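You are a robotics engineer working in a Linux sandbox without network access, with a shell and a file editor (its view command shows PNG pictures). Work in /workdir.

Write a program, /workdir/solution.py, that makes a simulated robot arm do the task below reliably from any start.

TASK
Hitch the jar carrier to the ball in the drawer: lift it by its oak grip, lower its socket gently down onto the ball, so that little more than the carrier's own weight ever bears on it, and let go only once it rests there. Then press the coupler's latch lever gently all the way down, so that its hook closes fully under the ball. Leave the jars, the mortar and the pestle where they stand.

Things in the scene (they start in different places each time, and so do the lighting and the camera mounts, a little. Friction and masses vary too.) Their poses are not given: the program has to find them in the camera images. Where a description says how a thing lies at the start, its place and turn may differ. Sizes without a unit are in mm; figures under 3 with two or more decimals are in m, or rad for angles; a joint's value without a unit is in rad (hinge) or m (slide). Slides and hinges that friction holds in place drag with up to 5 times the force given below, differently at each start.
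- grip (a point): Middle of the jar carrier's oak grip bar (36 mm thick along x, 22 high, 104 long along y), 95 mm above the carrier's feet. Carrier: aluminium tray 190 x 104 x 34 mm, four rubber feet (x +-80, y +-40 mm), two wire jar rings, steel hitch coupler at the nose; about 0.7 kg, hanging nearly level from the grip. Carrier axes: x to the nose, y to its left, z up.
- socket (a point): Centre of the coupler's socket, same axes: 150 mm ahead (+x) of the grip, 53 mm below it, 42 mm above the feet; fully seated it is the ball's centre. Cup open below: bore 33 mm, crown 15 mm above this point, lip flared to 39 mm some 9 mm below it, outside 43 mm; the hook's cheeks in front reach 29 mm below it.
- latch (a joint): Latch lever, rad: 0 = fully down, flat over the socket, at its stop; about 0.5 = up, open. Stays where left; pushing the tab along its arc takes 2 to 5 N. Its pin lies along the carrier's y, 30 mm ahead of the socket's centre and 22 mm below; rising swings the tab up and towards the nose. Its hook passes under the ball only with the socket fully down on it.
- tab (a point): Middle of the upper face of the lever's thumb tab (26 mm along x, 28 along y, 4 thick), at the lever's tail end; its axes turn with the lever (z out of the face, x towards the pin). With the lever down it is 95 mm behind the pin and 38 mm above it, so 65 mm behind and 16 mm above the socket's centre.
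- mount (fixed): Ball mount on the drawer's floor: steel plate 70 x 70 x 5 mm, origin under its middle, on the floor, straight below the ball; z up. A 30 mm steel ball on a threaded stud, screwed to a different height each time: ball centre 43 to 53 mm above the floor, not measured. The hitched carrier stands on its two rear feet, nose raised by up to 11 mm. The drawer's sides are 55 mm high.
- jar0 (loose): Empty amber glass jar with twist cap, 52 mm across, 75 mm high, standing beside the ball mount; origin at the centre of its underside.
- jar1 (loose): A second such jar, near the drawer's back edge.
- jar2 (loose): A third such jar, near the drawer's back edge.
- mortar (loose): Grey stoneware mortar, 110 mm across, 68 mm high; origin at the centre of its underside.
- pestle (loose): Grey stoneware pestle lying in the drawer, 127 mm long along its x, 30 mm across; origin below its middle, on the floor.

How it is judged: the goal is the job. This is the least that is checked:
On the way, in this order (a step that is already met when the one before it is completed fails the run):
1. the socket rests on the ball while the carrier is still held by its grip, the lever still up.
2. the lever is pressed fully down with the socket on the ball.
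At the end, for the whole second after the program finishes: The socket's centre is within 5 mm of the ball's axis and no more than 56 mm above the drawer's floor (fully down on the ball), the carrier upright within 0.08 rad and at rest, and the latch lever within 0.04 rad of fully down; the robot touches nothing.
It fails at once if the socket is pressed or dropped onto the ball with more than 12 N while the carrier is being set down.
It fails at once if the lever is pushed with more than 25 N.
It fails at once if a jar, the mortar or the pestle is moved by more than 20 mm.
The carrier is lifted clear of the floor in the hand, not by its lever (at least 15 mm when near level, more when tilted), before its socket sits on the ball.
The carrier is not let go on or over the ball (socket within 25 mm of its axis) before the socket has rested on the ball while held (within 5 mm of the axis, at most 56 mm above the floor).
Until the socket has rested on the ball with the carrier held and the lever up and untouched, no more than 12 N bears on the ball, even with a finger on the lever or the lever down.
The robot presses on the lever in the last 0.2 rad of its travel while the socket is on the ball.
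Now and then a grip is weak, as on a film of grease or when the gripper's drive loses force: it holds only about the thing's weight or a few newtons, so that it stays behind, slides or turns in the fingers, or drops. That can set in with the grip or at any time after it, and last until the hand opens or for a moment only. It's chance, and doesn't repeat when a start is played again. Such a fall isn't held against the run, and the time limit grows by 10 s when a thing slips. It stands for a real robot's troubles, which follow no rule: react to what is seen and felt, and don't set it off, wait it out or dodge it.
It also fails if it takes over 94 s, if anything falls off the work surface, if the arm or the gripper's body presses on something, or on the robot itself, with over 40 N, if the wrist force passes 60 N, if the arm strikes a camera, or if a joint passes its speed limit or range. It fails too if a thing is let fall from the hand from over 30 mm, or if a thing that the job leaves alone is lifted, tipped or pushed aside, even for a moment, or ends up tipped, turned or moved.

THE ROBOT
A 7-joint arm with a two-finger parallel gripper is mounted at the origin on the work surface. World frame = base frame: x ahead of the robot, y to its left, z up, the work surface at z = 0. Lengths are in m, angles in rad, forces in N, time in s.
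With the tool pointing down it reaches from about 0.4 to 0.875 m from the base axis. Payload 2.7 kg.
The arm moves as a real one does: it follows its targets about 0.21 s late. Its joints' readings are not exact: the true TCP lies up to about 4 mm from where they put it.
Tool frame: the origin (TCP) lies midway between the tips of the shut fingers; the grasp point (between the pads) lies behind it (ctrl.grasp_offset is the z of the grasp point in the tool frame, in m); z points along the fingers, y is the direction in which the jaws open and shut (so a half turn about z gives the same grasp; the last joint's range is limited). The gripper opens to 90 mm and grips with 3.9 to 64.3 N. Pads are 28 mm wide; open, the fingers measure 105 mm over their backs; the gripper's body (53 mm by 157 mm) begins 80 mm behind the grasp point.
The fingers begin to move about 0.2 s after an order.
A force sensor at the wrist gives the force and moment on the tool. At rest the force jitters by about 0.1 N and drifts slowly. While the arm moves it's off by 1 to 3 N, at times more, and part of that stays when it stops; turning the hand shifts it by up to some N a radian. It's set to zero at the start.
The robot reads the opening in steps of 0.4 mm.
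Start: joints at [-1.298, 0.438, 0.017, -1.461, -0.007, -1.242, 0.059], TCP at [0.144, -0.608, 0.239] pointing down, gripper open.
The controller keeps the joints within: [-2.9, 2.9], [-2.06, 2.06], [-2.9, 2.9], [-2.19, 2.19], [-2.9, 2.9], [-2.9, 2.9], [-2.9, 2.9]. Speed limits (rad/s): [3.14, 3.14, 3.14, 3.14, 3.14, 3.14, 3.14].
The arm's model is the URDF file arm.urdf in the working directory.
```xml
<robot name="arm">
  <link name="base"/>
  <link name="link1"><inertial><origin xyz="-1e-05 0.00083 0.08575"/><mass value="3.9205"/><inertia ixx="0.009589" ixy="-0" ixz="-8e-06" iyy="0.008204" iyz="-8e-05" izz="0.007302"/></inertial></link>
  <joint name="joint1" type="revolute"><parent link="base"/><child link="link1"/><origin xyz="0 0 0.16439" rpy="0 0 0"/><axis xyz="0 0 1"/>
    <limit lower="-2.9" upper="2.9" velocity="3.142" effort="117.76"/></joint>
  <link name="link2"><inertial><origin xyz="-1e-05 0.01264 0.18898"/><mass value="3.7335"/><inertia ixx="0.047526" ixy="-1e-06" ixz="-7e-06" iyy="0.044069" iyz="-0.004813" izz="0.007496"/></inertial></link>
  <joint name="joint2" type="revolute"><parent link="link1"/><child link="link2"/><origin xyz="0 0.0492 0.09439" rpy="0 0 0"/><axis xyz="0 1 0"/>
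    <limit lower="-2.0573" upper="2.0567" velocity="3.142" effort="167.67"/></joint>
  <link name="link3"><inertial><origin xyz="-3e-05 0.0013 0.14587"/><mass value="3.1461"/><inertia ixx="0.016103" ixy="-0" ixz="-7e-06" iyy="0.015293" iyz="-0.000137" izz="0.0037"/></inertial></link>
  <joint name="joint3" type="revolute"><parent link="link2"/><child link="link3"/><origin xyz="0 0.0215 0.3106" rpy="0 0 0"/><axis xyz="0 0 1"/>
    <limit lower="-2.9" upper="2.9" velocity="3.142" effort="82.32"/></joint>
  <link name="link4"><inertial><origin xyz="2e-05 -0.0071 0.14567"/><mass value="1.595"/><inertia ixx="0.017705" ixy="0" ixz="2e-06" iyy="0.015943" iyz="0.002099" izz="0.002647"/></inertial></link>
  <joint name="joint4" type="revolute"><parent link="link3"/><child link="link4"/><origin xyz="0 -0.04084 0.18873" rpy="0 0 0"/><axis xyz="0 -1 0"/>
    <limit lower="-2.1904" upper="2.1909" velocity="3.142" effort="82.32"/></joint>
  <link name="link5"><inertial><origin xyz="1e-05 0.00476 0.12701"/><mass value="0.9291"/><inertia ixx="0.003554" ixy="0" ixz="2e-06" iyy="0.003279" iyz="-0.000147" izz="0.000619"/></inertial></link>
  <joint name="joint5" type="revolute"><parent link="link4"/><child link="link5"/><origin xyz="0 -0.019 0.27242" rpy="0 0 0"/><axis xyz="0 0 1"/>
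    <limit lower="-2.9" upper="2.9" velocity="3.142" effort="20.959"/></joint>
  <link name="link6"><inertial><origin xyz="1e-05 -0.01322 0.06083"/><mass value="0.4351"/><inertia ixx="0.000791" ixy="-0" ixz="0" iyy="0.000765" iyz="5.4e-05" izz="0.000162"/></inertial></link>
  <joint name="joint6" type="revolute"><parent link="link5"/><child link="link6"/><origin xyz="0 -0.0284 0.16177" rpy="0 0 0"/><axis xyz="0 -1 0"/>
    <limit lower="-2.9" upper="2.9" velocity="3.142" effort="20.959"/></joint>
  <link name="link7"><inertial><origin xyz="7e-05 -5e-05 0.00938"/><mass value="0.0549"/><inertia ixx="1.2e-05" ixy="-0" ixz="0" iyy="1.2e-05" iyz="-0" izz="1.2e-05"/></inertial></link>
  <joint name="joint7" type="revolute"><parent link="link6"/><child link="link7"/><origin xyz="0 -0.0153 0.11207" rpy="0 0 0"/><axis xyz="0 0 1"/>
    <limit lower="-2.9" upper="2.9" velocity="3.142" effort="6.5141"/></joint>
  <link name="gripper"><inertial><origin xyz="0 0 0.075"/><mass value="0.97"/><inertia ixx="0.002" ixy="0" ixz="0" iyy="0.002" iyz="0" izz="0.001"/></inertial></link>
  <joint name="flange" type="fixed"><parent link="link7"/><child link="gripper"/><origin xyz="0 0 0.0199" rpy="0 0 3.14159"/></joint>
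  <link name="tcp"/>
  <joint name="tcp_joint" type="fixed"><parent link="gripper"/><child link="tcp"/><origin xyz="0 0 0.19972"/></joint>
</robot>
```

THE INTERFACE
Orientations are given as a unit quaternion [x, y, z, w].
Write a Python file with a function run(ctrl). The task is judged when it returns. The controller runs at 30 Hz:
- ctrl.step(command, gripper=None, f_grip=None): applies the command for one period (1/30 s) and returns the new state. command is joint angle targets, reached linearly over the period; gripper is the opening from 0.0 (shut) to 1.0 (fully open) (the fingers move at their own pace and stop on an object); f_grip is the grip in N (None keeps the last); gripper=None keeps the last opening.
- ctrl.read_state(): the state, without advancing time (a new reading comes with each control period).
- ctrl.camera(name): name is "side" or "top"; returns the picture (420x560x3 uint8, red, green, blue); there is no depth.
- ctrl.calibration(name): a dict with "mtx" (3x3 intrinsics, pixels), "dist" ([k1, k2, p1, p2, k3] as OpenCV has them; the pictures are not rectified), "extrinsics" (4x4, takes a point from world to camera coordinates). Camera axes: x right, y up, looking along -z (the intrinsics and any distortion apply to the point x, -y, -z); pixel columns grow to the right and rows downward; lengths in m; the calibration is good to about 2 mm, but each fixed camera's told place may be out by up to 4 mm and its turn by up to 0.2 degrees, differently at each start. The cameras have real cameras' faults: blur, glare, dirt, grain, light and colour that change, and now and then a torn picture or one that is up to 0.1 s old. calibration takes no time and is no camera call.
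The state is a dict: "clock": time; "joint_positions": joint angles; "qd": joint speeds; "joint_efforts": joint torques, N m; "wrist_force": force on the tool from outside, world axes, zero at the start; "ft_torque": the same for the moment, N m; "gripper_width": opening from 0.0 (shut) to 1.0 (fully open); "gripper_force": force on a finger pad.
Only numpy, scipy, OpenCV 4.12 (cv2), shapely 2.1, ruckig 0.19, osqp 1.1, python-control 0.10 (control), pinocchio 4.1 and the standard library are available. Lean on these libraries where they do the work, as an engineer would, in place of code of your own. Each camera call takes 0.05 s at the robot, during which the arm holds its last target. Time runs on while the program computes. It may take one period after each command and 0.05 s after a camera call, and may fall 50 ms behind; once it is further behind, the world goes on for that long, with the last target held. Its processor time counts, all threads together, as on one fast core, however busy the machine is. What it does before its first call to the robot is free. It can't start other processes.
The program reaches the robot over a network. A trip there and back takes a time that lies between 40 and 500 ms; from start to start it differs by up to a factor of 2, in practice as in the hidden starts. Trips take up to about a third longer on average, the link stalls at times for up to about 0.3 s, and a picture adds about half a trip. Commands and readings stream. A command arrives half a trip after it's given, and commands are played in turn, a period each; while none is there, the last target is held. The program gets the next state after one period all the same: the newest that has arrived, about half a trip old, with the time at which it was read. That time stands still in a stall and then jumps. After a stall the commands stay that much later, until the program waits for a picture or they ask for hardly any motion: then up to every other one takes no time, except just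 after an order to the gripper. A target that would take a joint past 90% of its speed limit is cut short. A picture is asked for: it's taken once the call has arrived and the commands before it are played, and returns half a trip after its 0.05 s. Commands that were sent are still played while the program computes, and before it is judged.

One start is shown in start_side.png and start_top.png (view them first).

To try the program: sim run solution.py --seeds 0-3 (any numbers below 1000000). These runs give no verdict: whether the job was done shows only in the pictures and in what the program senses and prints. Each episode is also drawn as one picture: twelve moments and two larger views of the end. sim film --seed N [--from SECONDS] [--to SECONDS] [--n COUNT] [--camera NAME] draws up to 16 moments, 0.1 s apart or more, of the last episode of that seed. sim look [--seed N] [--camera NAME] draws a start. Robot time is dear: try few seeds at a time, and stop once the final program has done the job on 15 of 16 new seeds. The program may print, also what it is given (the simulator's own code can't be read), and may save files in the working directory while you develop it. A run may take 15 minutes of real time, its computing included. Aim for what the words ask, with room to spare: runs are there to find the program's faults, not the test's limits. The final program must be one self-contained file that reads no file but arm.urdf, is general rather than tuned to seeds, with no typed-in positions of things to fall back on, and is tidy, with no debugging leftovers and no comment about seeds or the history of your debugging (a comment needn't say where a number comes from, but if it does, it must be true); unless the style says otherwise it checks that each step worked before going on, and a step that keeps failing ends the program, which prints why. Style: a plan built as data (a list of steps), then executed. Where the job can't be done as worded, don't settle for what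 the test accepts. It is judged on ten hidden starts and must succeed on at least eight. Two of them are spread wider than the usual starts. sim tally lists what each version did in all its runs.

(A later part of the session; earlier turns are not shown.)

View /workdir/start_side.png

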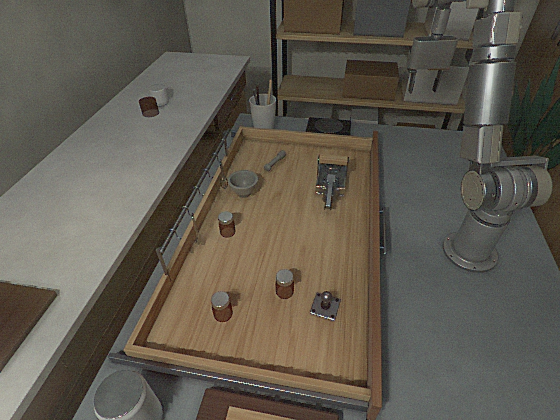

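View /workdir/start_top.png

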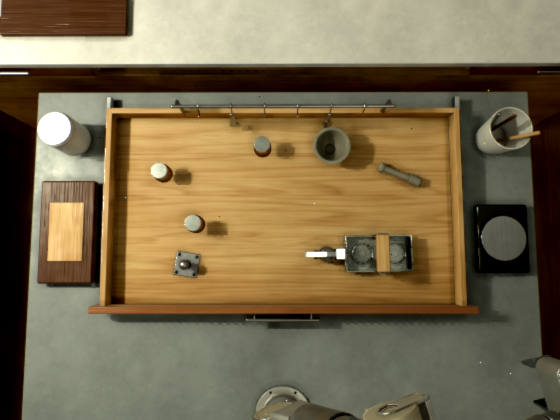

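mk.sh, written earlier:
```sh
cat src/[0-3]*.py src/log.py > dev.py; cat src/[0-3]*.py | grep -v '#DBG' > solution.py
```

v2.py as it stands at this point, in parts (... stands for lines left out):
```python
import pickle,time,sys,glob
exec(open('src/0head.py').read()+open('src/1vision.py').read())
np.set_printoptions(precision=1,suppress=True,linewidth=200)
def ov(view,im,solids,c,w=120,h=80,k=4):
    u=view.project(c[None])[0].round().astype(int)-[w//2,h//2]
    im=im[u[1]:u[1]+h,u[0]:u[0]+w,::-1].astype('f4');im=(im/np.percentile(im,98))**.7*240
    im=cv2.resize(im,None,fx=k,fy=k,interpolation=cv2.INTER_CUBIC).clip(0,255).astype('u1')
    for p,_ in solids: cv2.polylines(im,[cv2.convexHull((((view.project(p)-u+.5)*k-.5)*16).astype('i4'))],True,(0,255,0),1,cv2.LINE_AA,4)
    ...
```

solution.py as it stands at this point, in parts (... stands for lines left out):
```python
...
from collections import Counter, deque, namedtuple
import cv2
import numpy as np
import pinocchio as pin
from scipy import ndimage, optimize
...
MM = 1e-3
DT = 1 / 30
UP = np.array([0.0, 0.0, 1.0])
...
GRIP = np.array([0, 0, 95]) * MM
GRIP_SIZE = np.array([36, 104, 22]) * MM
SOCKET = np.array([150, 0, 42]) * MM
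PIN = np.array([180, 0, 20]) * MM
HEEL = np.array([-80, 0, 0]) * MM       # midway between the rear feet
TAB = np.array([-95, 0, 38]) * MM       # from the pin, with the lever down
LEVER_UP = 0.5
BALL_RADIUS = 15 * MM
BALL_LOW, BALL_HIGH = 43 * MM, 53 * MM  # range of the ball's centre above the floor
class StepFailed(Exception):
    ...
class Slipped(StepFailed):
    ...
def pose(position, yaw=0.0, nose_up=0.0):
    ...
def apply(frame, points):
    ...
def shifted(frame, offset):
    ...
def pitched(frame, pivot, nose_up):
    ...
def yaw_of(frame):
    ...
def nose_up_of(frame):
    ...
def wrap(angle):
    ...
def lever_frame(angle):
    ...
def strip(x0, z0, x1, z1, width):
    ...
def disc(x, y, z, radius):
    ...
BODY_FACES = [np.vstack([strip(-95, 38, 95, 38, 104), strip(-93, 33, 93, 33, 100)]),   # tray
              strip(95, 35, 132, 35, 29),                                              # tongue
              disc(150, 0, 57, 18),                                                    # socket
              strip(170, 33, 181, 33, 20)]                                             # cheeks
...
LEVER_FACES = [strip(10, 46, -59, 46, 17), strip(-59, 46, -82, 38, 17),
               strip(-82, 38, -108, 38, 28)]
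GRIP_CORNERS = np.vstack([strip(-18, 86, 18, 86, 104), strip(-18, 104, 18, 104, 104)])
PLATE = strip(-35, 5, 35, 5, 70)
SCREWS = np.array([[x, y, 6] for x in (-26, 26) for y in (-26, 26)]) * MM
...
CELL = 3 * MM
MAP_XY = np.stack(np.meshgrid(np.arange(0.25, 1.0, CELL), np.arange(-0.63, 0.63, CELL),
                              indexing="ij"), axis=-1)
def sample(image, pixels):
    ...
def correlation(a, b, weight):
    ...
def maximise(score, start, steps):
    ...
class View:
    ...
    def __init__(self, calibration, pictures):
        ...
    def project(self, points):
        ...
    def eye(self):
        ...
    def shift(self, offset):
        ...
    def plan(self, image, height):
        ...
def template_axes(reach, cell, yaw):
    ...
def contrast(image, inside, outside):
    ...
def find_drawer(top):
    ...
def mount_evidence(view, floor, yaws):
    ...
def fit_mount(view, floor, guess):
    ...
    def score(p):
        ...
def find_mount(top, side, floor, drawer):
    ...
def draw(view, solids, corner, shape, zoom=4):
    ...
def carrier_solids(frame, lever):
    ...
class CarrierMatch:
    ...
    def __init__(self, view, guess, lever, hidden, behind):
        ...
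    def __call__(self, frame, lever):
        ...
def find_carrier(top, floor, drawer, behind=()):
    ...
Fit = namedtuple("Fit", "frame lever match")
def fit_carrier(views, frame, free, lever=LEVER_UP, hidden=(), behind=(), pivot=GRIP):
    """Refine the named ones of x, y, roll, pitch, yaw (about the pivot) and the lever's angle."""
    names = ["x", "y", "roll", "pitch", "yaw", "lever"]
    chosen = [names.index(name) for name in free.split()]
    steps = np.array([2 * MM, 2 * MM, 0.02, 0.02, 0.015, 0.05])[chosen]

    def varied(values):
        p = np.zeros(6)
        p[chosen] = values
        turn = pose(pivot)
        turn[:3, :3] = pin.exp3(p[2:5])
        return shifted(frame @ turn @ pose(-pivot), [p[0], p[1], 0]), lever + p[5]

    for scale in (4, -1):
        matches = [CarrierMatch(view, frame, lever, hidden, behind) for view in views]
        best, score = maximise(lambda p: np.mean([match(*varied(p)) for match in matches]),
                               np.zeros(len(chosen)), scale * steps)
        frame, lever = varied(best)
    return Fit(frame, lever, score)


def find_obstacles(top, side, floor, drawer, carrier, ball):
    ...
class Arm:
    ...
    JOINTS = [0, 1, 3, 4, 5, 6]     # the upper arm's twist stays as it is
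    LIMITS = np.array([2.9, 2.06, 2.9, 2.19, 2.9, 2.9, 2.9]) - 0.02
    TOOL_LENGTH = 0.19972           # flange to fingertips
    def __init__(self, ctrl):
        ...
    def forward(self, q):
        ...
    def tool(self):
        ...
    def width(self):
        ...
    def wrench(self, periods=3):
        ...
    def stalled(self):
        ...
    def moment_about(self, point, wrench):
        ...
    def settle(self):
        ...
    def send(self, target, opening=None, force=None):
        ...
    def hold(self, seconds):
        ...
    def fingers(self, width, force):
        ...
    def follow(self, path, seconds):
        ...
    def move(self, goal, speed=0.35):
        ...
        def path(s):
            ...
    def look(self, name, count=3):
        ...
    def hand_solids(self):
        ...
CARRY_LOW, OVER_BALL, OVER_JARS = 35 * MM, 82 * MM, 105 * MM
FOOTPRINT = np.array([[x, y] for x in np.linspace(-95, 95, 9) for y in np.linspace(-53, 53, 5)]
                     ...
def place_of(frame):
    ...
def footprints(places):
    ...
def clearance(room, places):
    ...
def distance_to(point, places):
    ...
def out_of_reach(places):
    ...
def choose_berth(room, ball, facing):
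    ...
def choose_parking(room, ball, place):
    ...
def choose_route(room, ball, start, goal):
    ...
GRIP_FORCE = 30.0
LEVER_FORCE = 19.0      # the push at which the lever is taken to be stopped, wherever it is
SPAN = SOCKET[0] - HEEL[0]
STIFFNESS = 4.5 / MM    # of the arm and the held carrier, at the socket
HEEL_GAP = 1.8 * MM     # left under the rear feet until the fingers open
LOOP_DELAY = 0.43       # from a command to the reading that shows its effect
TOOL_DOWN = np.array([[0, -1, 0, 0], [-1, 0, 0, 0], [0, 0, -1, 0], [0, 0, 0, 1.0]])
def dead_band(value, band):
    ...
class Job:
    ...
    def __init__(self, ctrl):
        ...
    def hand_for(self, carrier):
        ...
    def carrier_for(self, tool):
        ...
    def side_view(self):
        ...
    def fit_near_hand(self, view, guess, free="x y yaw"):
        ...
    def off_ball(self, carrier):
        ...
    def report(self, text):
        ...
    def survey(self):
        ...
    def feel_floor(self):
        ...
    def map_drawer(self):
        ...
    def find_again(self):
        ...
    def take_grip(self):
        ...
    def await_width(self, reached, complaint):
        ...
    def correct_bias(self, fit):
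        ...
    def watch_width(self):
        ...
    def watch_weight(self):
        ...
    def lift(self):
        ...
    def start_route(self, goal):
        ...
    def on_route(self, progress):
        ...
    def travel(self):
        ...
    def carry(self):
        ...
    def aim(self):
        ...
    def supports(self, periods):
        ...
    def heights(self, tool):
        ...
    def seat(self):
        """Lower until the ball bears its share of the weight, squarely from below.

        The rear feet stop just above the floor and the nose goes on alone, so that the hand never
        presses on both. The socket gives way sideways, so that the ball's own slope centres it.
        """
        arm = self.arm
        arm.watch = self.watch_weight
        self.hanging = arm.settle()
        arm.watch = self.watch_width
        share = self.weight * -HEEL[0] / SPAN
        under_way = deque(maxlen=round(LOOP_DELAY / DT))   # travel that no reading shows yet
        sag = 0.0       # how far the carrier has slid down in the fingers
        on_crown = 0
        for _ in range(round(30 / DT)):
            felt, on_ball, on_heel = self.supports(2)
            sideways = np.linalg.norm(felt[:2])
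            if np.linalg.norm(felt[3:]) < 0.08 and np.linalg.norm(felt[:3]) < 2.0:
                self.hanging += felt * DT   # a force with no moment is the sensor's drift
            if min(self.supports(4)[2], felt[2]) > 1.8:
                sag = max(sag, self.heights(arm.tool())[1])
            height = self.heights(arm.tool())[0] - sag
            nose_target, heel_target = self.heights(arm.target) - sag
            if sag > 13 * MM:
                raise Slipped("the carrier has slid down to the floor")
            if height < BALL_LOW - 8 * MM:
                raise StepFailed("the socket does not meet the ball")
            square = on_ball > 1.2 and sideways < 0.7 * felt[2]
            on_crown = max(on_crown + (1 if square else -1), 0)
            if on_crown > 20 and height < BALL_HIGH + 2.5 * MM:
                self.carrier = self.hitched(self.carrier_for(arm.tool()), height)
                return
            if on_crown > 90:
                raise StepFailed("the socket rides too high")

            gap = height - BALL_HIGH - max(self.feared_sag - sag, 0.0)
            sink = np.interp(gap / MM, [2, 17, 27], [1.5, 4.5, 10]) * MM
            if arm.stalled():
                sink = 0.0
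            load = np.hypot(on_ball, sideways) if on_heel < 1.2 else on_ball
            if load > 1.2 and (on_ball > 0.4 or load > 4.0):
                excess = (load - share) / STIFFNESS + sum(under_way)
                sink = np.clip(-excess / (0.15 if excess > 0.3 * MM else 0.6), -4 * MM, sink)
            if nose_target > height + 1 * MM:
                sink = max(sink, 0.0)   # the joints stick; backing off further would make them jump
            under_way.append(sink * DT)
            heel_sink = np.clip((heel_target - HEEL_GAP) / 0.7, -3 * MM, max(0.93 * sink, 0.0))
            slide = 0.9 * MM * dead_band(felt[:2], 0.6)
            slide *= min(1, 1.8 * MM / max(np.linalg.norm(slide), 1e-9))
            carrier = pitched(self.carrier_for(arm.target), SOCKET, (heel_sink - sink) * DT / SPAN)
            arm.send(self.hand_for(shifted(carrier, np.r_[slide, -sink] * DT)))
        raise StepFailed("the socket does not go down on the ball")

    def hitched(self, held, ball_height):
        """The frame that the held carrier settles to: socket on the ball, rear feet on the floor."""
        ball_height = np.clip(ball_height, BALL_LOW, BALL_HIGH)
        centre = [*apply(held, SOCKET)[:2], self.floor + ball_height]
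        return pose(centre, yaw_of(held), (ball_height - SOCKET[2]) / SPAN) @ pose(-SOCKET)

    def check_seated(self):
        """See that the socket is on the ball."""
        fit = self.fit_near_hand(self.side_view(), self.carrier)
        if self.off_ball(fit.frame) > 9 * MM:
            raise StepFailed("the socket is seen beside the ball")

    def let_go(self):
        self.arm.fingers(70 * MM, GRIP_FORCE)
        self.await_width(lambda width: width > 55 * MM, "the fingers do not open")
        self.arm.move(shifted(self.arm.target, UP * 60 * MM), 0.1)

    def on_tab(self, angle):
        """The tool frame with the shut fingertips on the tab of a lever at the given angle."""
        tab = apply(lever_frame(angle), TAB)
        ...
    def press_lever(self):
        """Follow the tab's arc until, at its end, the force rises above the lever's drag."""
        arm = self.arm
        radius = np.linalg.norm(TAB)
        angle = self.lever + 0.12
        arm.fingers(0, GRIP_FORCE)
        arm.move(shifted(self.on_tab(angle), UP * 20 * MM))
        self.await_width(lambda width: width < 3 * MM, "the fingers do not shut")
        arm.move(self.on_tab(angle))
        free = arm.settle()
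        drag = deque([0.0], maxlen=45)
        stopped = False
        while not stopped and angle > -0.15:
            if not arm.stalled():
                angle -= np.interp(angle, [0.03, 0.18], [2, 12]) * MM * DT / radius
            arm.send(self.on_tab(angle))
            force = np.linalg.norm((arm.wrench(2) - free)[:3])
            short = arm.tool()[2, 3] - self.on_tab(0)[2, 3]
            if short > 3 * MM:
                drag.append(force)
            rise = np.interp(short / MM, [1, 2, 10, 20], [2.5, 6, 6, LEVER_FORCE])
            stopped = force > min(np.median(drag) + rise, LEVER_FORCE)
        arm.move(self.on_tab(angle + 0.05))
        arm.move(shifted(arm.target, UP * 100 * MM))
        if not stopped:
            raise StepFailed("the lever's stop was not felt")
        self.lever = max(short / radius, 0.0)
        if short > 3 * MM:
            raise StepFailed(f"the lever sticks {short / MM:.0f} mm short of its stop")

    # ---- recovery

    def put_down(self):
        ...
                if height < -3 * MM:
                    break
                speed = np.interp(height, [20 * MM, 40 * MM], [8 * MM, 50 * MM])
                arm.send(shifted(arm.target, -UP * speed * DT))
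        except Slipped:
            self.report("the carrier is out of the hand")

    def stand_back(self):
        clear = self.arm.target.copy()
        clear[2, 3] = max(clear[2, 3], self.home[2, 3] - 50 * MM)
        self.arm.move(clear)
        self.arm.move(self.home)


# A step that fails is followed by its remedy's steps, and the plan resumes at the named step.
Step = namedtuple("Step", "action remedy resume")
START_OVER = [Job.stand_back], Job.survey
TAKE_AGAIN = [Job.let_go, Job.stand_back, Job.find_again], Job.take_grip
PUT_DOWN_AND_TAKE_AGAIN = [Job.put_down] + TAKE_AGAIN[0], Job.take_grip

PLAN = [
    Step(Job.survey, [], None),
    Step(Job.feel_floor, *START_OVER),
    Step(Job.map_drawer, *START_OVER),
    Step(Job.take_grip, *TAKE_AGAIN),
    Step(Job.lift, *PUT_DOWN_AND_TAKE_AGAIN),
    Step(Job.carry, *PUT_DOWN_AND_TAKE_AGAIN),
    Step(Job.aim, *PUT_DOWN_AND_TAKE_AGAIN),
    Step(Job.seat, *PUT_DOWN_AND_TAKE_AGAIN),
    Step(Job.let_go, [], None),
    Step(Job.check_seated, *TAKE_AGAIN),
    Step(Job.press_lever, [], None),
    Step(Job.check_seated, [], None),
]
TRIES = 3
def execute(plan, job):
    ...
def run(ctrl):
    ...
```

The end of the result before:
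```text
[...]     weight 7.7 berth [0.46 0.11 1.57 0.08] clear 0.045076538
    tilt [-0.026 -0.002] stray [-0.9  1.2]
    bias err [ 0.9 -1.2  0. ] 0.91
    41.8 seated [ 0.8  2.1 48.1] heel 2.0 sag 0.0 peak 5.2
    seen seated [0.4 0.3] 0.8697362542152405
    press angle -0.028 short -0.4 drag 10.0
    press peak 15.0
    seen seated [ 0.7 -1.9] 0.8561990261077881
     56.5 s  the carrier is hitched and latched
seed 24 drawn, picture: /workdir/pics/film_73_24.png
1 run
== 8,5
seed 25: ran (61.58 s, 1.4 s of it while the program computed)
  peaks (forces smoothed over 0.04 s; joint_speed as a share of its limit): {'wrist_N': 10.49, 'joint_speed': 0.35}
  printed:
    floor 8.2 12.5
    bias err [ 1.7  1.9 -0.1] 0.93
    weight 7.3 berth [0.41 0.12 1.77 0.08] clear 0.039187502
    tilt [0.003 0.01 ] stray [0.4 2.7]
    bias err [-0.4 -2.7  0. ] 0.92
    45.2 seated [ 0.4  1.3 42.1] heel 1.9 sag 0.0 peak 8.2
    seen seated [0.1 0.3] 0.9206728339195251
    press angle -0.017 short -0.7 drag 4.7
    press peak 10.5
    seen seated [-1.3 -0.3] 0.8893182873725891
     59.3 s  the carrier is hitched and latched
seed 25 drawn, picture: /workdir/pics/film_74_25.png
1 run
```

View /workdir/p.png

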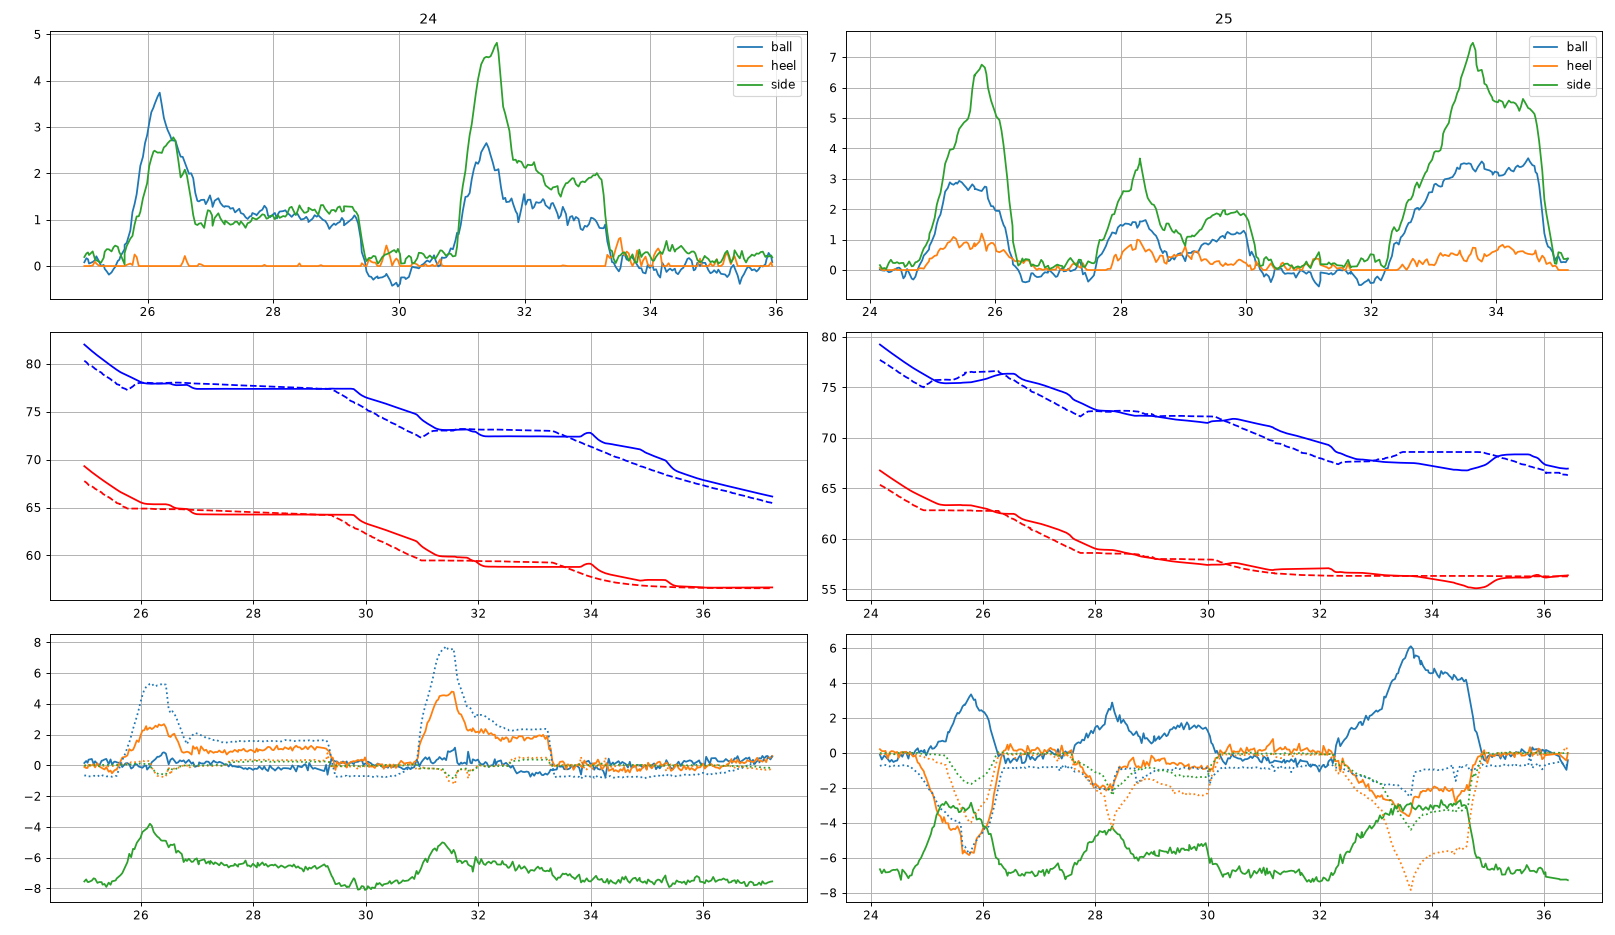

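```bash
cd /workdir; python - <<'E'
def rep(a,b):
    global s
    assert a in s,a
    s=s.replace(a,b)
s=open('src/3job.py').read()
rep("        on_crown = 0\n","        on_crown, peak = 0, 0.0\n")
rep("            sideways = np.linalg.norm(felt[:2])\n","            sideways = np.linalg.norm(felt[:2])\n            peak = max(peak, np.hypot(on_ball, sideways))\n")
rep("tool()), height)\n","""tool()), height)
                self.report(f"the socket rests {height / MM:.1f} mm above the floor; "
                            f"the ball bore at most {peak:.1f} N")
""")
rep('''mm short of its stop")
''','''mm short of its stop")
        self.report(f"the lever stopped {short / MM:+.1f} mm from where its stop was expected; "
                    f"it dragged with {np.median(drag):.1f} N")
''')
rep("# A step that fails is followed by its remedy's steps, and the plan resumes at the named step.\n","# ---------------------------------------------------------------- the plan\n\n# A step that fails is followed by its remedy's actions, and the plan resumes at the named step.\n# A step that names none is simply tried again.\n")
rep('''    def check_seated''','''    def check_seated''')
rep("    def let_go(self):\n",'    def let_go(self):\n        """Open the fingers and rise clear of the grip."""\n')
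rep("    def stand_back(self):\n",'    def stand_back(self):\n        """Take the arm out of the top camera\'s view of the drawer."""\n')
open('src/3job.py','w').write(s)
s=open('src/1vision.py').read()
rep("    for scale in (4, -1):\n","    for scale in (4, -1):   # a coarse search, then a fine one that sets out the other way\n")
open('src/1vision.py','w').write(s)
E
sh mk.sh; grep -n "DBG\|EV(\|seed" solution.py; awk 'length>100{print FILENAME": "FNR}' solution.py; python -m pyflakes solution.py; sed -n '/^def find_carrier/,$p' solution.py | head -c 29000
```

```bash
cd /workdir; sim run solution.py --seeds 200-207
```

```text
solution.py: 834
def find_carrier(top, floor, drawer, behind=()):
    """The carrier's frame, standing on the floor, from the top view."""
    grey = cv2.pyrDown(top.plan(top.grey, floor + 45 * MM) * drawer)
    yaws = np.linspace(-np.pi, np.pi, 60, endpoint=False)
    maps = []
    for yaw in yaws:
        u, v = template_axes(0.23, 2 * CELL, yaw)
        metal = ((abs(u) < 95) & (abs(u) > 20) & (abs(v) < 52)
                 | (abs(u - 148) < 53) & (abs(v) < 13))
        around = (abs(u - 50) < 165) & (abs(v) < np.where(u < 115, 72, 45))
        maps.append(contrast(grey, metal, around & ~metal))
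    k, i, j = np.unravel_index(np.argmax(maps), np.shape(maps))
    fits = [fit_carrier([top], pose([*MAP_XY[2 * i, 2 * j], floor], yaws[k] + turn), "x y yaw",
                        behind=behind)
            for turn in (0, np.pi)]
    best = max(fits, key=lambda fit: fit.match)
    if best.match < 0.7:
        raise StepFailed("the carrier is not to be seen standing in the drawer")
    return best.frame


Fit = namedtuple("Fit", "frame lever match")


def fit_carrier(views, frame, free, lever=LEVER_UP, hidden=(), behind=(), pivot=GRIP):
    """Refine the named ones of x, y, roll, pitch, yaw (about the pivot) and the lever's angle."""
    names = ["x", "y", "roll", "pitch", "yaw", "lever"]
    chosen = [names.index(name) for name in free.split()]
    steps = np.array([2 * MM, 2 * MM, 0.02, 0.02, 0.015, 0.05])[chosen]

    def varied(values):
        p = np.zeros(6)
        p[chosen] = values
        turn = pose(pivot)
        turn[:3, :3] = pin.exp3(p[2:5])
        return shifted(frame @ turn @ pose(-pivot), [p[0], p[1], 0]), lever + p[5]

    for scale in (4, -1):   # a coarse search, then a fine one that sets out the other way
        matches = [CarrierMatch(view, frame, lever, hidden, behind) for view in views]
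        best, score = maximise(lambda p: np.mean([match(*varied(p)) for match in matches]),
                               np.zeros(len(chosen)), scale * steps)
        frame, lever = varied(best)
    return Fit(frame, lever, score)


def find_obstacles(top, side, floor, drawer, carrier, ball):
    """Map of the distance to the nearest jar, mortar, pestle or side of the drawer."""
    known = [(points, 1) for points, _ in carrier_solids(carrier, LEVER_UP)]
    known.append((np.vstack([disc(0, 0, 5, 48), disc(0, 0, 60, 15)]) + [*ball, floor], 1))
    unknown = top.grey * (1 - cv2.dilate(draw(top, known, 0, top.grey.shape, 1), np.ones((5, 5))))
    taken = ~drawer
    for height in floor + np.array([20, 50, 75]) * MM:
        in_both = top.plan(unknown, height) * cv2.dilate(side.plan(side.grey, height), None)
        taken |= ndimage.binary_opening(in_both > 0.25, np.ones((4, 4)))
    return ndimage.distance_transform_edt(~taken).astype(np.float32) * CELL


# ---------------------------------------------------------------- arm

class Arm:
    """Streams tool poses to the robot and keeps its latest readings."""

    JOINTS = [0, 1, 3, 4, 5, 6]     # the upper arm's twist stays as it is
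    LIMITS = np.array([2.9, 2.06, 2.9, 2.19, 2.9, 2.9, 2.9]) - 0.02
    TOOL_LENGTH = 0.19972           # flange to fingertips

    def __init__(self, ctrl):
        self.model = pin.buildModelFromUrdf("arm.urdf")
        self.data = self.model.createData()
        self.tcp = self.model.getFrameId("tcp")
        self.ctrl = ctrl
        self.state = ctrl.read_state()
        self.q = np.array(self.state["joint_positions"])
        self.target = self.forward(self.q)
        self.wrenches = deque(maxlen=30)
        self.clocks = deque(maxlen=4)
        self.watch = None       # called after every period, to raise if something is amiss
        self.send(self.target)

    def forward(self, q):
        pin.framesForwardKinematics(self.model, self.data, q)
        return self.data.oMf[self.tcp].homogeneous.copy()

    def tool(self):
        """The tool's frame as the joints' readings have it."""
        return self.forward(np.array(self.state["joint_positions"]))

    def width(self):
        return self.state["gripper_width"] * 90 * MM

    def wrench(self, periods=3):
        """Force and moment at the wrist, averaged over the last periods."""
        return np.mean(list(self.wrenches)[-periods:], axis=0)

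    def stalled(self):
        """Whether the link has stopped bringing new readings."""
        return self.clocks[0] == self.clocks[-1]

    def moment_about(self, point, wrench):
        """The moment of a wrench read at the flange, taken about another point."""
        flange = apply(self.target, np.array([0, 0, -self.TOOL_LENGTH]))
        return wrench[3:] + np.cross(flange - point, wrench[:3])

    def settle(self):
        """Wait until the arm has caught up with its commands; the wrench it then feels."""
        self.hold(0.5)
        for _ in range(30):
            if np.abs(self.state["qd"]).max() < 0.015 and \
                    np.abs(self.state["joint_positions"] - self.q).max() < 0.006:
                break
            self.hold(DT)
        self.hold(0.2)
        return self.wrench(6)

    def send(self, target, opening=None, force=None):
        """Command a tool frame for one period."""
        q = self.q.copy()
        for _ in range(3):
            now = self.forward(q)
            error = np.r_[target[:3, 3] - now[:3, 3], pin.log3(target[:3, :3] @ now[:3, :3].T)]
            jacobian = pin.computeFrameJacobian(self.model, self.data, q, self.tcp,
                                                pin.LOCAL_WORLD_ALIGNED)[:, self.JOINTS]
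            q[self.JOINTS] += np.linalg.solve(jacobian.T @ jacobian + 1e-5 * np.eye(6),
                                              jacobian.T @ error)
        if np.any(np.abs(q) > self.LIMITS) or np.abs(q - self.q).max() > 2.5 * DT:
            raise StepFailed("the arm cannot reach there")
        self.q, self.target = q, target
        self.state = self.ctrl.step(q, gripper=opening, f_grip=force)
        self.wrenches.append(np.r_[self.state["wrist_force"], self.state["ft_torque"]])
        self.clocks.append(self.state["clock"])
        if self.watch:
            self.watch()

    def hold(self, seconds):
        for _ in range(round(seconds / DT)):
            self.send(self.target)

    def fingers(self, width, force):
        self.send(self.target, width / (90 * MM), force)

    def follow(self, path, seconds):
        """Run through path(0..1) with a smooth start and stop."""
        periods = int(np.ceil(seconds / DT))
        for t in np.arange(1, periods + 1) / periods:
            self.send(path(t ** 3 * (10 - 15 * t + 6 * t * t)))

    def move(self, goal, speed=0.35):
        """Move to a tool frame, curving around the base, at no more than the given mean speed."""
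        start = self.target
        ends = np.array([[np.hypot(x, y), np.arctan2(y, x), z]
                         for x, y, z in (start[:3, 3], goal[:3, 3])])
        turn = pin.log3(goal[:3, :3] @ start[:3, :3].T)

        def path(s):
            radius, bearing, z = ends[0] + s * (ends[1] - ends[0])
            frame = pose([radius * np.cos(bearing), radius * np.sin(bearing), z])
            frame[:3, :3] = pin.exp3(s * turn) @ start[:3, :3]
            return frame

        length = max(np.linalg.norm((goal - start)[:3, 3]), 0.4 * np.linalg.norm(turn))
        self.follow(path, max(length / speed, 2.4 * np.sqrt(length), 0.2))

    def look(self, name, count=3):
        return View(self.ctrl.calibration(name), [self.ctrl.camera(name) for _ in range(count)])

    def hand_solids(self):
        """Point sets whose hulls cover the fingers and the gripper's body."""
        reach = self.width() / MM + 30
        fingers = np.vstack([strip(-23, 4, 23, 4, reach), strip(-30, -90, 30, -90, reach + 25)])
        body = np.vstack([strip(-35, z, 35, z, 170) for z in (-88, -200)])
        return [apply(self.tool(), part) for part in (fingers, body)]


# ---------------------------------------------------------------- route

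# Heights of the carrier's feet above the floor on the way.
CARRY_LOW, OVER_BALL, OVER_JARS = 35 * MM, 82 * MM, 105 * MM

FOOTPRINT = np.array([[x, y] for x in np.linspace(-95, 95, 9) for y in np.linspace(-53, 53, 5)]
                     + [[x, y] for x in np.linspace(115, 205, 5) for y in (-18, 18)]) * MM


def place_of(frame):
    return np.array([frame[0, 3], frame[1, 3], yaw_of(frame)])


def footprints(places):
    """Points that cover the carrier in plan, for an array of (x, y, yaw)."""
    c, s = np.cos(places[..., 2:]), np.sin(places[..., 2:])
    u, v = FOOTPRINT.T
    return np.stack([places[..., :1] + c * u - s * v, places[..., 1:2] + s * u + c * v], axis=-1)


def clearance(room, places):
    cells = (footprints(places) - MAP_XY[0, 0]) / CELL
    return sample(room, cells[..., ::-1]).min(axis=-1)


def distance_to(point, places):
    return np.linalg.norm(footprints(places) - point, axis=-1).min(axis=-1)


def out_of_reach(places):
    radius = np.hypot(places[..., 0], places[..., 1])
    return np.maximum(0.42 - radius, 0) + np.maximum(radius - 0.82, 0)


def choose_berth(room, ball, facing):
    """(x, y, yaw) of the hitched carrier: with room around it, heading as near facing as may be."""
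    turns = np.linspace(-1.2, 1.2, 49)
    yaws = facing + turns
    places = np.column_stack([ball[0] - SOCKET[0] * np.cos(yaws),
                              ball[1] - SOCKET[0] * np.sin(yaws), yaws])
    free = clearance(room, places)
    best = np.argmax(np.minimum(free, 40 * MM) - 30 * MM * abs(turns) - out_of_reach(places))
    if free[best] < 6 * MM:
        raise StepFailed("there is no room for the carrier at the ball")
    return places[best]


def choose_parking(room, ball, place):
    """The nearest (x, y, yaw) at which the carrier can stand clear of everything."""
    shifts = np.mgrid[-20:21, -20:21, 0:1].reshape(3, -1).T * 10 * MM
    places = place + shifts
    crowding = (np.maximum(25 * MM - clearance(room, places), 0) + out_of_reach(places)
                + np.maximum(60 * MM - distance_to(ball, places), 0))
    return places[np.argmin(np.linalg.norm(shifts, axis=1) + 30 * crowding)]


def choose_route(room, ball, start, goal):
    """Rows of (x, y, yaw, height): low and around things where there is room, else above them."""
    start = np.array([start[0], start[1], goal[2] + wrap(start[2] - goal[2])])
    s = np.linspace(0, 1, 41)[:, None]
    rng = np.random.default_rng(0)
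    spread = np.linspace(0, 1, 500)[:, None, None] * [0.2, 0.2, 0.5]
    bends = rng.normal(size=(2, *spread.shape)) * spread
    routes = start + s * (goal - start) + 3 * s * (1 - s) * ((1 - s) * bends[0] + s * bends[1])
    free = clearance(room, routes)
    length = np.linalg.norm(np.diff(routes, axis=1) * [1, 1, 0.2], axis=2).sum(axis=1)
    crowding = np.maximum(1 - free / (45 * MM), 0) ** 2
    best = np.argmin(length + 3 * crowding.mean(axis=1) + 20 * out_of_reach(routes).max(axis=1))
    to_ball = distance_to(ball, routes[best])
    height = np.select([free[best] < 15 * MM, to_ball < 45 * MM], [OVER_JARS, OVER_BALL], CARRY_LOW)
    height = ndimage.gaussian_filter1d(ndimage.maximum_filter1d(height, 13), 2.5, mode="nearest")
    return np.column_stack([routes[best], height])


# ---------------------------------------------------------------- the job

GRIP_FORCE = 30.0
LEVER_FORCE = 19.0      # the push at which the lever is taken to be stopped, wherever it is
SPAN = SOCKET[0] - HEEL[0]
STIFFNESS = 4.5 / MM    # of the arm and the held carrier, at the socket
HEEL_GAP = 1.8 * MM     # left under the rear feet until the fingers open
LOOP_DELAY = 0.43       # from a command to the reading that shows its effect
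TOOL_DOWN = np.array([[0, -1, 0, 0], [-1, 0, 0, 0], [0, 0, -1, 0], [0, 0, 0, 1.0]])


def dead_band(value, band):
    size = np.linalg.norm(value)
    return value * max(size - band, 0) / max(size, 1e-9)


class Job:
    """The steps of the plan, and what they learn about the scene.

    Places are kept as the top camera sees them; adding self.bias gives where the arm must go.
    """

    def __init__(self, ctrl):
        self.arm = Arm(ctrl)
        self.home = self.arm.target
        self.grasp = pose(GRIP + UP * (ctrl.grasp_offset - 2 * MM)) @ TOOL_DOWN
        self.bias = np.zeros(3)
        self.side_offset = np.zeros(3)
        self.lever = LEVER_UP
        self.feared_sag = 0.0
        self.views = self.drawer = self.floor = self.ball = self.plate = self.room = None
        self.carrier = self.route = self.unloaded = self.hanging = self.weight = None

    def hand_for(self, carrier):
        """The tool frame that holds the carrier at the given frame."""
        return shifted(carrier, self.bias) @ self.grasp

    def carrier_for(self, tool):
        return shifted(tool @ np.linalg.inv(self.grasp), -self.bias)

    def side_view(self):
        return self.arm.look("side").shift(self.side_offset)

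    def fit_near_hand(self, view, guess, free="x y yaw"):
        return fit_carrier([view], guess, free, self.lever, self.arm.hand_solids(), [self.plate])

    def off_ball(self, carrier):
        return np.linalg.norm(apply(carrier, SOCKET)[:2] - self.ball)

    def report(self, text):
        print(f"{self.arm.state['clock']:5.1f} s  {text}")

    # ---- finding things

    def survey(self):
        """Find the carrier, and the floor's height roughly, from the parallax of the mount."""
        top, side = self.views = self.arm.look("top"), self.arm.look("side")
        self.drawer = find_drawer(top)
        guess = 10 * MM     # a thin board on the work surface
        plates = [p[:2] for p in find_mount(top, side, guess, self.drawer)]
        eyes = [view.eye() for view in self.views]
        slopes = [(eye[:2] - plate) / (eye[2] - guess) for eye, plate in zip(eyes, plates)]
        closing = slopes[1] - slopes[0]
        parallax = (plates[0] - plates[1]) @ closing / (closing @ closing)
        self.floor = guess + parallax / 2   # the calibration is about as uncertain as the guess
        self.carrier = find_carrier(top, self.floor, self.drawer)

    def feel_floor(self):
        """Touch the top of the grip, which gives the floor's height as the arm reads it."""
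        arm = self.arm
        top_of_grip = GRIP + UP * GRIP_SIZE[2] / 2
        touch = self.carrier @ pose(top_of_grip) @ TOOL_DOWN
        arm.fingers(0, GRIP_FORCE)
        arm.move(shifted(touch, UP * 70 * MM))
        arm.move(shifted(touch, UP * 15 * MM))
        free = arm.settle()
        while arm.wrench(2)[2] - free[2] < 2.0:
            if arm.target[2, 3] < touch[2, 3] - 25 * MM:
                raise StepFailed("the grip is not where it was seen")
            speed = 0.0 if arm.stalled() else 4 * MM
            arm.send(shifted(arm.target, -UP * speed * DT))
        self.floor = arm.tool()[2, 3] - top_of_grip[2]
        arm.move(shifted(arm.target, UP * 15 * MM))
        arm.fingers(75 * MM, GRIP_FORCE)

    def map_drawer(self):
        """With the floor's height known, place the ball, the carrier and what is in the way."""
        top, side = self.views
        in_top, in_side = find_mount(top, side, self.floor, self.drawer)
        self.ball = in_top[:2]
        self.plate = apply(pose([*self.ball, self.floor], in_top[2]), PLATE)
        self.side_offset = np.r_[(in_side - in_top)[:2], 0]
        self.carrier = find_carrier(top, self.floor, self.drawer)
        self.room = find_obstacles(top, side.shift(self.side_offset), self.floor, self.drawer,
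                                   self.carrier, self.ball)

    def find_again(self):
        """Find the carrier where it has come down, which may be with its nose on the ball."""
        top, side = self.arm.look("top"), self.side_view()
        plate = [self.plate]
        level = find_carrier(top, self.floor, self.drawer, plate)
        free = "x y yaw lever"
        if distance_to(self.ball, place_of(level)) < 25 * MM:
            free += " pitch"
        fit = fit_carrier([top, side], level, free, behind=plate, pivot=HEEL)
        self.carrier = fit_carrier([top], fit.frame, "x y yaw", fit.lever, behind=plate).frame

    # ---- carrying

    def take_grip(self):
        """Shut the fingers softly, giving way until they are centred on the grip, then squeeze."""
        arm = self.arm
        hand = self.hand_for(self.carrier)
        arm.fingers(75 * MM, GRIP_FORCE)
        if np.linalg.norm((hand - arm.target)[:2, 3]) > 20 * MM:
            arm.move(shifted(hand, UP * 90 * MM))
        self.await_width(lambda width: width > 68 * MM, "the fingers do not open")
        arm.move(hand, 0.08)
        self.unloaded = arm.settle()
        arm.fingers(0, 4.0)
        across = hand[:3, 1]
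        for _ in range(round(3 / DT)):
            if arm.width() < GRIP_SIZE[0] + 2 * MM:
                break
            push = dead_band((arm.wrench() - self.unloaded)[:3] @ across, 1.0)
            arm.send(shifted(arm.target, across * np.clip(1.5 * push, -5, 5) * MM * DT))
        arm.fingers(0, GRIP_FORCE)
        arm.hold(0.4)
        if abs(arm.width() - GRIP_SIZE[0]) > 3 * MM:
            raise StepFailed(f"the fingers shut to {arm.width() / MM:.0f} mm, not on the grip")
        self.correct_bias(self.fit_near_hand(self.side_view(), self.carrier))

    def await_width(self, reached, complaint):
        for _ in range(round(3 / DT)):
            if reached(self.arm.width()):
                return
            self.arm.hold(DT)
        raise StepFailed(complaint)

    def correct_bias(self, fit):
        """Make the arm's idea of where the held socket is agree with where it is seen."""
        if fit.match < 0.6:
            raise StepFailed("the carrier is not to be seen in the hand")
        error = apply(self.carrier_for(self.arm.tool()), SOCKET) - apply(fit.frame, SOCKET)
        self.bias[:2] += error[:2]

    def watch_width(self):
        if abs(self.arm.width() - GRIP_SIZE[0]) > 3 * MM:
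            raise Slipped("the grip has left the pads")

    def watch_weight(self):
        self.watch_width()
        if self.unloaded[2] - self.arm.wrench(5)[2] < 0.35 * self.weight:
            raise Slipped("the hand no longer bears the carrier's weight")

    def lift(self):
        """Choose where and how to carry the carrier, raise it, and weigh it."""
        arm = self.arm
        # With its nose to the side camera, the hand hides neither the socket nor the ball.
        facing = np.pi / 2 * np.sign(self.views[1].eye()[1] - self.ball[1])
        arm.watch = self.watch_width
        self.start_route(choose_berth(self.room, self.ball, facing))
        self.weight = self.unloaded[2] - arm.settle()[2]
        if self.weight < 4.0:
            raise Slipped("the carrier has stayed behind")

    def start_route(self, goal):
        """Plan a route for the held carrier and go to its height; slowly, if off the ball."""
        arm = self.arm
        held = self.carrier_for(arm.target)
        self.route = choose_route(self.room, self.ball, place_of(held), goal)
        depth = BALL_HIGH + 25 * MM - self.heights(arm.target)[0]
        if self.off_ball(held) < 25 * MM and depth > 0:
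            arm.move(shifted(arm.target, UP * depth), 15 * MM)
        arm.move(self.on_route(0), 0.06)

    def on_route(self, progress):
        x, y, yaw, height = (np.interp(progress, np.linspace(0, 1, len(self.route)), column)
                             for column in self.route.T)
        return self.hand_for(pose([x, y, self.floor + height], yaw))

    def travel(self):
        steps = np.linalg.norm(np.diff(self.route, axis=0) * [1, 1, 0.2, 1], axis=1)
        if steps.sum() > 1 * MM:
            self.arm.follow(self.on_route, 1.0 + steps.sum() / 0.18)

    def carry(self):
        self.arm.watch = self.watch_weight
        self.travel()
        self.arm.settle()

    def aim(self):
        """See that the carrier hangs as it was taken, and bring its socket over the ball.

        A carrier that has slid down in the fingers looks nearer to the side camera. Up to a few
        mm, errors of calibration look the same; in between, the correction is split.
        """
        arm = self.arm
        view, held = self.side_view(), self.carrier_for(arm.tool())
        fit = self.fit_near_hand(view, held)
        tilted = self.fit_near_hand(view, held, "x y roll pitch").frame
        stray = (apply(fit.frame, SOCKET) - apply(held, SOCKET))[:2]
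        sight = view.eye() - apply(held, SOCKET)
        sight /= np.linalg.norm(sight[:2])
        nearer = stray @ sight[:2]
        if nearer > 10 * MM or np.linalg.norm(stray) > 15 * MM or np.arccos(tilted[2, 2]) > 0.11:
            raise Slipped("the carrier hangs askew")
        self.correct_bias(fit)
        doubt = max(nearer - 3 * MM, 0.0)
        self.bias[:2] += sight[:2] * doubt / 2
        self.feared_sag = sight[2] * doubt
        arm.watch = self.watch_weight
        # Nose up, and a little ahead, which keeps the hook off the ball.
        above = pose([*self.ball, self.floor + BALL_HIGH + 42 * MM], yaw_of(held), 0.063)
        arm.move(self.hand_for(above @ pose([2 * MM, 0, 0] - SOCKET)), 0.05)

    # ---- hitching

    def supports(self, periods):
        """What bears on the held carrier: the whole wrench, and the lift at the ball and heel."""
        felt = self.arm.wrench(periods) - self.hanging
        carrier = self.arm.target @ np.linalg.inv(self.grasp)
        moment = self.arm.moment_about(apply(carrier, SOCKET), felt)
        on_heel = max(moment @ carrier[:3, 1] / SPAN, 0.0)
        return felt, felt[2] - on_heel, on_heel

    def heights(self, tool):
        """Heights above the floor of the socket and the rear feet, for a tool frame."""
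        return apply(self.carrier_for(tool), np.array([SOCKET, HEEL]))[:, 2] - self.floor

    def seat(self):
        """Lower until the ball bears its share of the weight, squarely from below.

        The rear feet stop just above the floor and the nose goes on alone, so that the hand never
        presses on both. The socket gives way sideways, so that the ball's own slope centres it.
        """
        arm = self.arm
        arm.watch = self.watch_weight
        self.hanging = arm.settle()
        arm.watch = self.watch_width
        share = self.weight * -HEEL[0] / SPAN
        under_way = deque(maxlen=round(LOOP_DELAY / DT))   # travel that no reading shows yet
        sag = 0.0       # how far the carrier has slid down in the fingers
        on_crown, peak = 0, 0.0
        for _ in range(round(30 / DT)):
            felt, on_ball, on_heel = self.supports(2)
            sideways = np.linalg.norm(felt[:2])
            peak = max(peak, np.hypot(on_ball, sideways))
            if np.linalg.norm(felt[3:]) < 0.08 and np.linalg.norm(felt[:3]) < 2.0:
                self.hanging += felt * DT   # a force with no moment is the sensor's drift
            if min(self.supports(4)[2], felt[2]) > 1.8:
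                sag = max(sag, self.heights(arm.tool())[1])
            height = self.heights(arm.tool())[0] - sag
            nose_target, heel_target = self.heights(arm.target) - sag
            if sag > 13 * MM:
                raise Slipped("the carrier has slid down to the floor")
            if height < BALL_LOW - 8 * MM:
                raise StepFailed("the socket does not meet the ball")
            square = on_ball > 1.2 and sideways < 0.7 * felt[2]
            on_crown = max(on_crown + (1 if square else -1), 0)
            if on_crown > 20 and height < BALL_HIGH + 2.5 * MM:
                self.carrier = self.hitched(self.carrier_for(arm.tool()), height)
                self.report(f"the socket rests {height / MM:.1f} mm above the floor; "
                            f"the ball bore at most {peak:.1f} N")
                return
            if on_crown > 90:
                raise StepFailed("the socket rides too high")

            gap = height - BALL_HIGH - max(self.feared_sag - sag, 0.0)
            sink = np.interp(gap / MM, [2, 17, 27], [1.5, 4.5, 10]) * MM
            if arm.stalled():
                sink = 0.0
            load = np.hypot(on_ball, sideways) if on_heel < 1.2 else on_ball
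            if load > 1.2 and (on_ball > 0.4 or load > 4.0):
                excess = (load - share) / STIFFNESS + sum(under_way)
                sink = np.clip(-excess / (0.15 if excess > 0.3 * MM else 0.6), -4 * MM, sink)
            if nose_target > height + 1 * MM:
                sink = max(sink, 0.0)   # the joints stick; backing off further would make them jump
            under_way.append(sink * DT)
            heel_sink = np.clip((heel_target - HEEL_GAP) / 0.7, -3 * MM, max(0.93 * sink, 0.0))
            slide = 0.9 * MM * dead_band(felt[:2], 0.6)
            slide *= min(1, 1.8 * MM / max(np.linalg.norm(slide), 1e-9))
            carrier = pitched(self.carrier_for(arm.target), SOCKET, (heel_sink - sink) * DT / SPAN)
            arm.send(self.hand_for(shifted(carrier, np.r_[slide, -sink] * DT)))
        raise StepFailed("the socket does not go down on the ball")

    def hitched(self, held, ball_height):
        """The frame that the held carrier settles to: socket on the ball, rear feet on the floor."""
        ball_height = np.clip(ball_height, BALL_LOW, BALL_HIGH)
        centre = [*apply(held, SOCKET)[:2], self.floor + ball_height]
        return pose(centre, yaw_of(held), (ball_height - SOCKET[2]) / SPAN) @ pose(-SOCKET)

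    def check_seated(self):
        """See that the socket is on the ball."""
        fit = self.fit_near_hand(self.side_view(), self.carrier)
        if self.off_ball(fit.frame) > 9 * MM:
            raise StepFailed("the socket is seen beside the ball")

    def let_go(self):
        """Open the fingers and rise clear of the grip."""
        self.arm.fingers(70 * MM, GRIP_FORCE)
        self.await_width(lambda width: width > 55 * MM, "the fingers do not open")
        self.arm.move(shifted(self.arm.target, UP * 60 * MM), 0.1)

    def on_tab(self, angle):
        """The tool frame with the shut fingertips on the tab of a lever at the given angle."""
        tab = apply(lever_frame(angle), TAB)
        return shifted(self.carrier, self.bias) @ pose(tab) @ TOOL_DOWN

    def press_lever(self):
        """Follow the tab's arc until, at its end, the force rises above the lever's drag."""
        arm = self.arm
        radius = np.linalg.norm(TAB)
        angle = self.lever + 0.12
        arm.fingers(0, GRIP_FORCE)
        arm.move(shifted(self.on_tab(angle), UP * 20 * MM))
        self.await_width(lambda width: width < 3 * MM, "the fingers do not shut")
        arm.move(self.on_tab(angle))
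        free = arm.settle()
        drag = deque([0.0], maxlen=45)
        stopped = False
        while not stopped and angle > -0.15:
            if not arm.stalled():
                angle -= np.interp(angle, [0.03, 0.18], [2, 12]) * MM * DT / radius
            arm.send(self.on_tab(angle))
            force = np.linalg.norm((arm.wrench(2) - free)[:3])
            short = arm.tool()[2, 3] - self.on_tab(0)[2, 3]
            if short > 3 * MM:
                drag.append(force)
            rise = np.interp(short / MM, [1, 2, 10, 20], [2.5, 6, 6, LEVER_FORCE])
            stopped = force > min(np.median(drag) + rise, LEVER_FORCE)
        arm.move(self.on_tab(angle + 0.05))
        arm.move(shifted(arm.target, UP * 100 * MM))
        if not stopped:
            raise StepFailed("the lever's stop was not felt")
        self.lever = max(short / radius, 0.0)
        if short > 3 * MM:
            raise StepFailed(f"the lever sticks {short / MM:.0f} mm short of its stop")
        self.report(f"the lever stopped {short / MM:+.1f} mm from where its stop was expected; "
                    f"it dragged with {np.median(drag):.1f} N")

    # ---- recovery

    def put_down(self):
        """If the carrier is still in the hand, stand it on the floor, away from the ball."""
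        arm = self.arm
        arm.watch = self.watch_width
        try:
            arm.hold(0.3)
            if self.unloaded[2] - arm.wrench(5)[2] < 2.0:
                return
            here = place_of(self.carrier_for(arm.target))
            self.start_route(choose_parking(self.room, self.ball, here))
            self.travel()
            while self.unloaded[2] - arm.wrench()[2] > 1.5:
                height = self.carrier_for(arm.target)[2, 3] - self.floor
                if height < -3 * MM:
                    break
                speed = np.interp(height, [20 * MM, 40 * MM], [8 * MM, 50 * MM])
                arm.send(shifted(arm.target, -UP * speed * DT))
        except Slipped:
            self.report("the carrier is out of the hand")

    def stand_back(self):
        """Take the arm out of the top camera's view of the drawer."""
        clear = self.arm.target.copy()
        clear[2, 3] = max(clear[2, 3], self.home[2, 3] - 50 * MM)
        self.arm.move(clear)
        self.arm.move(self.home)


# ---------------------------------------------------------------- the plan

# A step that fails is followed by its remedy's actions, and the plan resumes at the named ste
```

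```text
seed 200: ran (49.33 s, 1.48 s of it while the program computed)
  peaks (forces smoothed over 0.04 s; joint_speed as a share of its limit): {'wrist_N': 13.82, 'joint_speed': 0.33}
  printed:
     32.4 s  the socket rests 47.9 mm above the floor; the ball bore at most 3.9 N
     47.1 s  the lever stopped +0.1 mm from where its stop was expected; it dragged with 9.5 N
     47.1 s  the carrier is hitched and latched
seed 201: ran (48.39 s, 1.43 s of it while the program computed)
  peaks (forces smoothed over 0.04 s; joint_speed as a share of its limit): {'wrist_N': 11.66, 'joint_speed': 0.27}
  printed:
     32.6 s  the socket rests 49.6 mm above the floor; the ball bore at most 4.5 N
     46.2 s  the lever stopped -0.2 mm from where its stop was expected; it dragged with 7.6 N
     46.2 s  the carrier is hitched and latched
seed 202: ran (52.13 s, 1.52 s of it while the program computed)
  peaks (forces smoothed over 0.04 s; joint_speed as a share of its limit): {'wrist_N': 14.47, 'joint_speed': 0.29}
  printed:
     35.5 s  the socket rests 45.3 mm above the floor; the ball bore at most 4.2 N
     50.0 s  the lever stopped +0.1 mm from where its stop was expected; it dragged with 10.2 N
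     50.0 s  the carrier is hitched and latched
seed 203: ran (53.83 s, 1.46 s of it while the program computed)
  peaks (forces smoothed over 0.04 s; joint_speed as a share of its limit): {'wrist_N': 14.75, 'joint_speed': 0.31}
  printed:
     36.9 s  the socket rests 45.6 mm above the floor; the ball bore at most 3.4 N
     51.6 s  the lever stopped +0.1 mm from where its stop was expected; it dragged with 10.4 N
     51.6 s  the carrier is hitched and latched
seed 204: ran (53.65 s, 1.39 s of it while the program computed)
  peaks (forces smoothed over 0.04 s; joint_speed as a share of its limit): {'wrist_N': 13.91, 'joint_speed': 0.29}
  printed:
     36.8 s  the socket rests 42.9 mm above the floor; the ball bore at most 3.4 N
     51.6 s  the lever stopped -0.2 mm from where its stop was expected; it dragged with 10.2 N
     51.6 s  the carrier is hitched and latched
seed 205: ran (52.95 s, 1.34 s of it while the program computed)
  peaks (forces smoothed over 0.04 s; joint_speed as a share of its limit): {'wrist_N': 9.02, 'joint_speed': 0.33}
  printed:
     37.1 s  the socket rests 47.1 mm above the floor; the ball bore at most 3.8 N
     50.7 s  the lever stopped +0.0 mm from where its stop was expected; it dragged with 4.3 N
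     50.7 s  the carrier is hitched and latched
seed 206: ran (47.99 s, 1.38 s of it while the program computed)
  peaks (forces smoothed over 0.04 s; joint_speed as a share of its limit): {'wrist_N': 11.61, 'joint_speed': 0.28}
  printed:
     31.9 s  the socket rests 51.4 mm above the floor; the ball bore at most 5.0 N
     45.8 s  the lever stopped +0.2 mm from where its stop was expected; it dragged with 7.4 N
     45.8 s  the carrier is hitched and latched
seed 207: ran (46.89 s, 1.34 s of it while the program computed)
  peaks (forces smoothed over 0.04 s; joint_speed as a share of its limit): {'wrist_N': 12.07, 'joint_speed': 0.31}
  printed:
     31.1 s  the socket rests 50.2 mm above the floor; the ball bore at most 5.2 N
     44.7 s  the lever stopped +0.0 mm from where its stop was expected; it dragged with 6.4 N
     44.7 s  the carrier is hitched and latched
seed 200 drawn, picture: /workdir/pics/film_82_200.png
seed 201 drawn, picture: /workdir/pics/film_82_201.png
seed 202 drawn, picture: /workdir/pics/film_82_202.png
seed 203 drawn, picture: /workdir/pics/film_82_203.png
seed 204 drawn, picture: /workdir/pics/film_82_204.png
seed 205 drawn, picture: /workdir/pics/film_82_205.png
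seed 206 drawn, picture: /workdir/pics/film_82_206.png
seed 207 drawn, picture: /workdir/pics/film_82_207.png
8 run
```

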